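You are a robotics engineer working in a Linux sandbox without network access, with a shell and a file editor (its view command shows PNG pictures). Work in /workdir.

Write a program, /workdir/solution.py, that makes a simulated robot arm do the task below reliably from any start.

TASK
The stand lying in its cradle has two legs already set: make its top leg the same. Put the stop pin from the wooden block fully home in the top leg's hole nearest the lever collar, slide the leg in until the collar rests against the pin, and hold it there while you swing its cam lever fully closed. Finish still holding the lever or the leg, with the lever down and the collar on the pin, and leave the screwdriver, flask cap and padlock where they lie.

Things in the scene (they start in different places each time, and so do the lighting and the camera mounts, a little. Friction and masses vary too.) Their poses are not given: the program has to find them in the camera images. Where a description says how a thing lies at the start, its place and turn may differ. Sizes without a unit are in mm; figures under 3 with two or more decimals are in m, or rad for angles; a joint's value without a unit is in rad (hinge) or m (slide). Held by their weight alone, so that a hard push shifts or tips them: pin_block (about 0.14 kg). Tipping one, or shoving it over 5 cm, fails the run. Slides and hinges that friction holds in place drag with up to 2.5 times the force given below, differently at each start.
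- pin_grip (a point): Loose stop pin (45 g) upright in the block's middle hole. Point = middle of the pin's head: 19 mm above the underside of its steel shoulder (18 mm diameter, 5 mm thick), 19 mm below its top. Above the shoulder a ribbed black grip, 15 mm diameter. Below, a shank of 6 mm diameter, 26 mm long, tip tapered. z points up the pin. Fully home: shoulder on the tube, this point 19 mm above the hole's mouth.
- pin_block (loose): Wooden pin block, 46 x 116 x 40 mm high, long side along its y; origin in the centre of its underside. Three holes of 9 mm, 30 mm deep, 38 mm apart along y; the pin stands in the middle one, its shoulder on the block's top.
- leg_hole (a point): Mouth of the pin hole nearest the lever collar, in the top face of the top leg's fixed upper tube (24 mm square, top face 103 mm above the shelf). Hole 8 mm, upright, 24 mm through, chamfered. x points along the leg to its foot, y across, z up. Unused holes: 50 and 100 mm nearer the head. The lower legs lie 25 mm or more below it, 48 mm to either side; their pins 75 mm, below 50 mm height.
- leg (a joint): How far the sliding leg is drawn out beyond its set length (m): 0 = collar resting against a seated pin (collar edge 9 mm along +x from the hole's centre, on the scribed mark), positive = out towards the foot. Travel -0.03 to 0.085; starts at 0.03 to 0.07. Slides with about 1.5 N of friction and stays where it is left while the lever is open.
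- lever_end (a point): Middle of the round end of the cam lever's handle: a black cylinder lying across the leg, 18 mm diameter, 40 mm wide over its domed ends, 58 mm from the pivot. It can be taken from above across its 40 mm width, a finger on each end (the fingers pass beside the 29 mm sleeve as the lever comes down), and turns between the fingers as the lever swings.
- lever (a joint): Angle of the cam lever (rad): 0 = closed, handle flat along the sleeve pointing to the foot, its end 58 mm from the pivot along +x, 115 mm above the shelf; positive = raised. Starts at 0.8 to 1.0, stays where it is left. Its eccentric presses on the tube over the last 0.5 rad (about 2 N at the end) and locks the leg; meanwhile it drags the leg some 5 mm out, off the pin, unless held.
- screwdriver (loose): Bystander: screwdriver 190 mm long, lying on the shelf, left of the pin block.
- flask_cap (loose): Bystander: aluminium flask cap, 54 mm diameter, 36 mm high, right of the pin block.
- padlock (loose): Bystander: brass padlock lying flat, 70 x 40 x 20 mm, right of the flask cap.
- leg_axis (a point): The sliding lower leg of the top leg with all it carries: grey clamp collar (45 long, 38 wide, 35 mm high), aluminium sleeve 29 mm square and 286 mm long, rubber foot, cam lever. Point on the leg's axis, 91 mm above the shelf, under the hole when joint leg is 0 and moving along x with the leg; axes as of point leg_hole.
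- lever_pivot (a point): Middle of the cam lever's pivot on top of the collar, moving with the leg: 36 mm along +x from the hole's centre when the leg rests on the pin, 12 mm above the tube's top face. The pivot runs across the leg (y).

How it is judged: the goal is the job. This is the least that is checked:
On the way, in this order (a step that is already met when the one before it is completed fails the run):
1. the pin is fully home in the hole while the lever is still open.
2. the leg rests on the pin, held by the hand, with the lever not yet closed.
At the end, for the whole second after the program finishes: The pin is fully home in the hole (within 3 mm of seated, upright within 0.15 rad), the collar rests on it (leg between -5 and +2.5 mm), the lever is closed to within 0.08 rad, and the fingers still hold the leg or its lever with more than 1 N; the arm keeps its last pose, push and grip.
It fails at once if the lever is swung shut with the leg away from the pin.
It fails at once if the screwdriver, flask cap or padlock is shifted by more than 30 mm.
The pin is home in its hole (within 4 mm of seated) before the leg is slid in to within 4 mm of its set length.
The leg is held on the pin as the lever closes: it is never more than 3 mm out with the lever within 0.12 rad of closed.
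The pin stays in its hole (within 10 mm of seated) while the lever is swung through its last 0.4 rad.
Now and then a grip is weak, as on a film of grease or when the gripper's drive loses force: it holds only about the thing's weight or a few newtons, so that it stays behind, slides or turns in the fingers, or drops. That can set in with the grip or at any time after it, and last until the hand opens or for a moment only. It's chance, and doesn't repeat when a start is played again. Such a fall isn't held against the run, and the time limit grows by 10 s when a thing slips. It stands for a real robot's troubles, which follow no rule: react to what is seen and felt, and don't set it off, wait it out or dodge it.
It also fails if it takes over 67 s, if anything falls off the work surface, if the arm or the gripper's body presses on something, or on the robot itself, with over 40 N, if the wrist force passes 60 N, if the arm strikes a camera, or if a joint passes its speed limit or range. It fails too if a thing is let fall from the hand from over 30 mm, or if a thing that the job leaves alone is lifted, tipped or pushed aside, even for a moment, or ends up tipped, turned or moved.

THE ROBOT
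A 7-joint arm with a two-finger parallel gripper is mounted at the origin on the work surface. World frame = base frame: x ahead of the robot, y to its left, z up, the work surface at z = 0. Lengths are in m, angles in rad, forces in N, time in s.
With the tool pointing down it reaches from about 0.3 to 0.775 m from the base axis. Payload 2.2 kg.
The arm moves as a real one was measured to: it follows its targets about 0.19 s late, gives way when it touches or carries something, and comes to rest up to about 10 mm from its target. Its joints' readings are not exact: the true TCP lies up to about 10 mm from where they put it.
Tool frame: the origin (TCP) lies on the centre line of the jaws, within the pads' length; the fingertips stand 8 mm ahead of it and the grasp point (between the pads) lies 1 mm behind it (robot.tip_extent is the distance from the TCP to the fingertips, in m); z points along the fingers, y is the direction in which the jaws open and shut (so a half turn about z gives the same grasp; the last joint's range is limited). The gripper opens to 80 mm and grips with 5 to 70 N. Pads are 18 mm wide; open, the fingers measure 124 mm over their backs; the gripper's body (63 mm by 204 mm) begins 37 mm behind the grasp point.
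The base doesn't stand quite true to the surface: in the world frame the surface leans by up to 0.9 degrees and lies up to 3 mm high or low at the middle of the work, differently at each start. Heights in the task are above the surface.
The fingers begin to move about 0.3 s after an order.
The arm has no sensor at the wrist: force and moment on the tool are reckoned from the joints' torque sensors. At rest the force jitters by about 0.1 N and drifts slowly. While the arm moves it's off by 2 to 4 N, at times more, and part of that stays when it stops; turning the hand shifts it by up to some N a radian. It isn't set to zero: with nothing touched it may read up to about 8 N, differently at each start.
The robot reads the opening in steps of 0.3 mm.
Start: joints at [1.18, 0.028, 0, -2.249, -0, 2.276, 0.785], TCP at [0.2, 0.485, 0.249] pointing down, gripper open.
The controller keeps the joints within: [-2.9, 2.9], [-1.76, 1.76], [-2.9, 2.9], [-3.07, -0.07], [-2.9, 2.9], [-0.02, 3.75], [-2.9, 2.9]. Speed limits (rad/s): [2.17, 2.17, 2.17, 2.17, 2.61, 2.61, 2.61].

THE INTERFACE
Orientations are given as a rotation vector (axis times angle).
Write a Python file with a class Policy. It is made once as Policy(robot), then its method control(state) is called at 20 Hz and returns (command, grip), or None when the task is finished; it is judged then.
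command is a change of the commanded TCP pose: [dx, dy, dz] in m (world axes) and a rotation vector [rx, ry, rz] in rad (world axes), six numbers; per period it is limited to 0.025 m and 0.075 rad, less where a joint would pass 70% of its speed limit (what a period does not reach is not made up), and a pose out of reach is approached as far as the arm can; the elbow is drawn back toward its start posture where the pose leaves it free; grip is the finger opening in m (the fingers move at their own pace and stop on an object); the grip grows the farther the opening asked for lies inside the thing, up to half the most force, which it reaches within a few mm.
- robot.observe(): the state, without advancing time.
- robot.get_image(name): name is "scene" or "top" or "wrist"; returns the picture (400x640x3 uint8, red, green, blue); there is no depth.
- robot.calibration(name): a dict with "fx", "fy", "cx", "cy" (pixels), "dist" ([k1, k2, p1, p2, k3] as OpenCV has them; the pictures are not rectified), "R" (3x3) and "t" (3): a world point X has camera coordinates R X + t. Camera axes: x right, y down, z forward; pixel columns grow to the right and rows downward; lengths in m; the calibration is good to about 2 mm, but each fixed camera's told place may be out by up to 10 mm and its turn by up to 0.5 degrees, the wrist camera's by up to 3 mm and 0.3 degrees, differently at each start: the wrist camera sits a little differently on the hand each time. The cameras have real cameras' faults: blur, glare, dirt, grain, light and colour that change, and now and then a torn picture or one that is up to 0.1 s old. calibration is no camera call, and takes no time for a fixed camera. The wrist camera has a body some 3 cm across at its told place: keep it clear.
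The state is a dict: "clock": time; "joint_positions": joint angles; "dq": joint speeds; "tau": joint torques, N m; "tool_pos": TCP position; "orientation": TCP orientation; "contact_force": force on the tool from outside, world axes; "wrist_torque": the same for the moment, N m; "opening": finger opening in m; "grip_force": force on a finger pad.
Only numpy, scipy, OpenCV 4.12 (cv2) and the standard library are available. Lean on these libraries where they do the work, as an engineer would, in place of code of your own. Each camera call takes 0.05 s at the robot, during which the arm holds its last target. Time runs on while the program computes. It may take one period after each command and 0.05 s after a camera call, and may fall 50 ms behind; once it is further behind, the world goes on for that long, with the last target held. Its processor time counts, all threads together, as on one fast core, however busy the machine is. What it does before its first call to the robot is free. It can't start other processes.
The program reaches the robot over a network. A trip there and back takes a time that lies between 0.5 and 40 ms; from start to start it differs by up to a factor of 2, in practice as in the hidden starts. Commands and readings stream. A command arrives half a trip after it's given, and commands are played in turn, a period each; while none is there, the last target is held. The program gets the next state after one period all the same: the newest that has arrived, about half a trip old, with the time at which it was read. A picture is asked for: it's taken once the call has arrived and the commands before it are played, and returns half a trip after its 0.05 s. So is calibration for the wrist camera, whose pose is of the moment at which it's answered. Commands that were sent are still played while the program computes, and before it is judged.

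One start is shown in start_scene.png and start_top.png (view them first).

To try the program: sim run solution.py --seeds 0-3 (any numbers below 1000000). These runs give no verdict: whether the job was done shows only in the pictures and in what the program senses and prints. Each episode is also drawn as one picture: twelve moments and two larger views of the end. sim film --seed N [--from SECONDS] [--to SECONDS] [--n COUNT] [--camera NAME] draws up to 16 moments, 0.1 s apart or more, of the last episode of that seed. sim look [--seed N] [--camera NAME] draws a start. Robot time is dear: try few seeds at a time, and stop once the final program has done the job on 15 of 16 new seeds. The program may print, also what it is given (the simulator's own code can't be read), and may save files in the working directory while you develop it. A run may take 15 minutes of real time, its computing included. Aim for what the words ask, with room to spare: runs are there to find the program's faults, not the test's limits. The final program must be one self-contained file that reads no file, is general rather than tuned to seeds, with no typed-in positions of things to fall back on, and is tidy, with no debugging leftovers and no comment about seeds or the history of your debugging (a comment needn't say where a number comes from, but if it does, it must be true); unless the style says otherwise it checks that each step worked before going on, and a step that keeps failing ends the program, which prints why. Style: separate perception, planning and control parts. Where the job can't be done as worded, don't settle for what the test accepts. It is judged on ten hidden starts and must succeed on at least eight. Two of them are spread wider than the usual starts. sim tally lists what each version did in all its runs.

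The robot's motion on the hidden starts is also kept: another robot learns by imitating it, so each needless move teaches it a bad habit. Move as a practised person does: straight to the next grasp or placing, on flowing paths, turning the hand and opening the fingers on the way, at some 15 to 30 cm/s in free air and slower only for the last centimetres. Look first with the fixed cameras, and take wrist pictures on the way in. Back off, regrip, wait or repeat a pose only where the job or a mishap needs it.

```bash
cd /workdir; ls -la; sim --help; nproc; python3 -V
```

View /workdir/start_scene.png

View /workdir/start_top.png

```text
total 588
drwxr-xr-x  3 agent agent   4096 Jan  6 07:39 .
drwxr-xr-x 23 root  root    4096 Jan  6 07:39 ..
drwxr-xr-x  2 agent agent   4096 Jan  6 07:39 pics
-rw-r--r--  1 agent agent 361959 Jan  1  1970 start_scene.png
-rw-r--r--  1 agent agent 222922 Jan  1  1970 start_top.png
usage: sim [-h] {run,look,film,tally} ...

positional arguments:
  {run,look,film,tally}

options:
  -h, --help            show this help message and exit
4
Python 3.13.15
```

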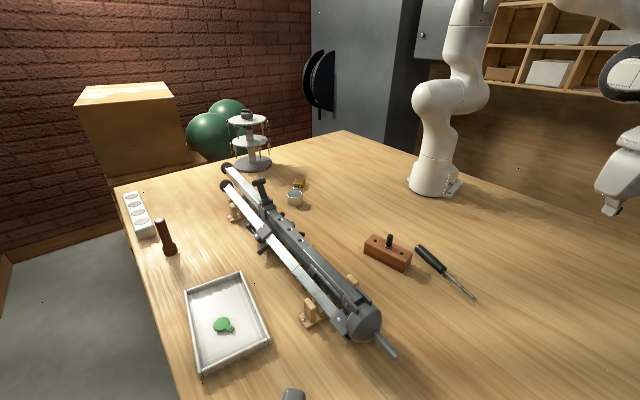

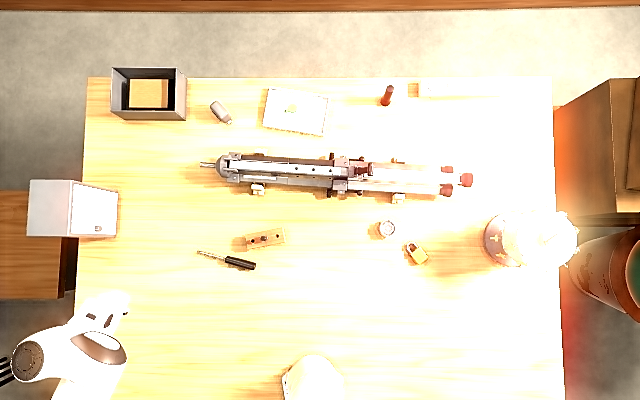

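```bash
cd /workdir; for c in run look film tally; do sim $c -h; done; ls pics; sim tally; python3 -c "import cv2,scipy,numpy;print(cv2.__version__,scipy.__version__,numpy.__version__)"; pip list 2>/dev/null
```

```bash
cd /workdir; time sim look --seed 1; sim look --seed 1 --camera wrist; ls pics
```

```text
usage: sim run [-h] [--seeds SEEDS] [--film] program

positional arguments:
  program

options:
  -h, --help     show this help message and exit
  --seeds SEEDS
  --film
usage: sim look [-h] [--seed SEED] [--camera CAMERA]

options:
  -h, --help       show this help message and exit
  --seed SEED
  --camera CAMERA
usage: sim film [-h] [--seed SEED] [--from START] [--to STOP] [--n N]
                [--camera CAMERA]

options:
  -h, --help       show this help message and exit
  --seed SEED
  --from START
  --to STOP
  --n N
  --camera CAMERA
usage: sim tally [-h] [program]

positional arguments:
  program

options:
  -h, --help  show this help message and exit
no runs yet
4.12.0 1.16.1 2.3.5
```

```text
picture: /workdir/pics/look_1.png
picture: /workdir/pics/look_2.png
look_1.png
look_2.png

real	0m2.242s
user	0m0.021s
sys	0m0.009s
```

View /workdir/pics/look_1.png

View /workdir/pics/look_2.png

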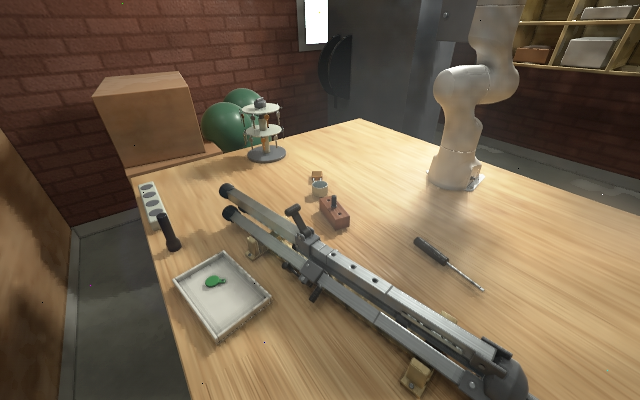

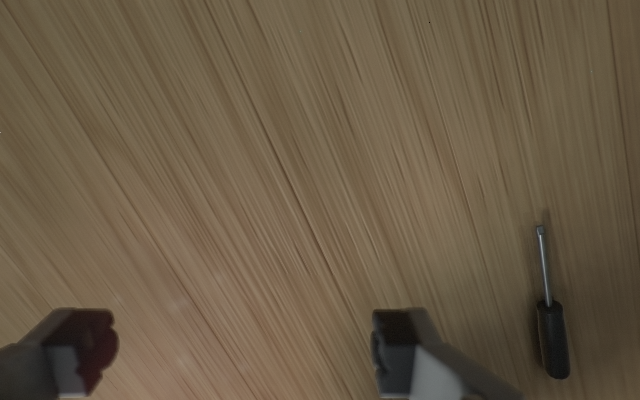

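```bash
cd /workdir; mkdir -p d0; cat > cap.py <<'E'
import numpy as np, pickle, time, os
class Policy:
    def __init__(s, robot):
        s.r=robot
        d={'state':robot.observe()}
        for n in ('scene','top','wrist'):
            d[n]=(robot.get_image(n),robot.calibration(n))
        d['top2']=(robot.get_image('top'),robot.calibration('top'))
        d['scene2']=(robot.get_image('scene'),robot.calibration('scene'))
        print([a for a in dir(robot) if not a.startswith('_')], robot.tip_extent, os.getcwd())
        pickle.dump(d,open('/workdir/d0/%d.pkl'%(time.time()*1000),'wb'))
        print(d['state'], d['scene'][1],d['top'][1],d['wrist'][1])
    def control(s,st): return None
E
time sim run cap.py --seeds 0-1; ls d0
```

```text
seed 0: ran (1.69 s)
  peaks (forces smoothed over 0.04 s; joint_speed as a share of its limit): {'wrist_N': 0.06, 'joint_speed': 0.0}
  printed:
    ['IKError', 'calibration', 'get_image', 'observe', 'tip_extent'] 0.008 /workdir
    {'clock': 0.0, 'joint_positions': array([ 1.17989206e+00,  2.64114382e-02, -1.82935635e-04, -2.24811507e+00,
           -2.88990313e-06,  2.27636043e+00,  7.85415024e-01]), 'dq': array([-0.00204819, -0.00083949, -0.0016689 ,  0.00084651,  0.00135482,
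            0.00330266,  0.00014935]), 'tau': array([  0.73962824, -30.31339473,   0.84111708,  20.6933164 ,
             0.69338734,   1.76322091,  -0.09893776]), 'tool_pos': array([0.20026495, 0.48569345, 0.25010021]), 'orientation': array([-2.60990171e+00, -1.74689435e+00, -2.39929368e-03]), 'contact_force': array([ 2.22795758,  1.92349718, -3.07139837]), 'wrist_torque': array([ 0.23389361, -0.50534554, -0.14815781]), 'grip_force': 0.0, 'opening': 0.08053500000000001} {'fx': 273.99999999999994, 'fy': 273.99999999999994, 'cx': 319.5, 'cy': 199.5, 'dist': array([-0.0076,  0.0103,  0.    ,  0.    ,  0.    ]), 'R': array([[-0.7786371 ,  0.62726901,  0.01605814],
           [ 0.33482746,  0.43699709, -0.83481981],
           [-0.53067396, -0.64464497, -0.55028903]]), 't': array([ 0.43364717, -0.05562618,  1.02693102])} {'fx': 399.5, 'fy': 399.5, 'cx': 321.1, 'cy': 208.5, 'dist': array([0.0338, 0.    , 0.    , 0.    , 0.    ]), 'R': array([[ 0.00821044, -0.99992569, -0.00901078],
           [-0.99424558, -0.00720064, -0.10688254],
           [ 0.10680971,  0.00983648, -0.99423082]]), 't': array([-0.04978546,  0.53822025,  1.22018547])} {'fx': 362.90000000000003, 'fy': 361.9, 'cx': 312.55, 'cy': 201.76666666666665, 'dist': array([-0.05149,  0.05464, -0.00058,  0.00043, -0.01781]), 'R': array([[ 9.24588511e-01, -3.80967143e-01,  3.47442855e-04],
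           [-3.58781361e-01, -8.70437304e-01,  3.37067997e-01],
           [-1.28109405e-01, -3.11773854e-01, -9.41480241e-01]]), 't': array([-0.02041243,  0.45120783,  0.51630653])}
seed 1: ran (1.7 s)
  peaks (forces smoothed over 0.04 s; joint_speed as a share of its limit): {'wrist_N': 0.06, 'joint_speed': 0.0}
  printed:
    ['IKError', 'calibration', 'get_image', 'observe', 'tip_extent'] 0.008 /workdir
    {'clock': 0.0, 'joint_positions': array([ 1.17990202e+00,  2.64298559e-02, -1.59404147e-04, -2.24812084e+00,
           -4.27273502e-07,  2.27638444e+00,  7.85396103e-01]), 'dq': array([-0.00176527,  0.0001314 ,  0.00252123,  0.00261208,  0.00182189,
            0.00208481,  0.00077433]), 'tau': array([  0.3466381 , -29.2518018 ,   0.45856277,  22.23436524,
             0.43513666,   2.8163869 ,  -0.11918251]), 'tool_pos': array([0.20024888, 0.48570143, 0.25009015]), 'orientation': array([-2.60985569e+00, -1.74695955e+00, -2.39686617e-03]), 'contact_force': array([-0.36519188, -3.51540213, -0.83737491]), 'wrist_torque': array([-0.14278416,  0.0417548 , -0.1583352 ]), 'grip_force': 0.0, 'opening': 0.08053500000000001} {'fx': 273.99999999999994, 'fy': 273.99999999999994, 'cx': 319.5, 'cy': 199.5, 'dist': array([-0.0076,  0.0103,  0.    ,  0.    ,  0.    ]), 'R': array([[-0.81430299,  0.58038157, -0.00823872],
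           [ 0.32654421,  0.44633005, -0.83316167],
           [-0.47987449, -0.68113634, -0.55296813]]), 't': array([ 0.47554287, -0.07446163,  1.00368526])} {'fx': 399.5, 'fy': 399.5, 'cx': 321.1, 'cy': 208.5, 'dist': array([0.0338, 0.    , 0.    , 0.    , 0.    ]), 'R': array([[ 0.01472543, -0.99961099,  0.0236861 ],
           [-0.9950007 , -0.01698942, -0.09841227],
           [ 0.0987764 , -0.02211852, -0.99486381]]), 't': array([-0.05974453,  0.5350728 ,  1.19976316])} {'fx': 362.90000000000003, 'fy': 361.9, 'cx': 312.55, 'cy': 201.76666666666665, 'dist': array([-0.05149,  0.05464, -0.00058,  0.00043, -0.01781]), 'R': array([[ 9.24602634e-01, -3.80932868e-01,  3.46809629e-04],
           [-3.58747977e-01, -8.70448450e-01,  3.37074748e-01],
           [-1.28100970e-01, -3.11784617e-01, -9.41477825e-01]]), 't': array([-0.02041116,  0.45120693,  0.51630498])}
2 run
1799221255135.pkl
1799221255932.pkl

real	0m3.797s
user	0m0.025s
sys	0m0.004s
```

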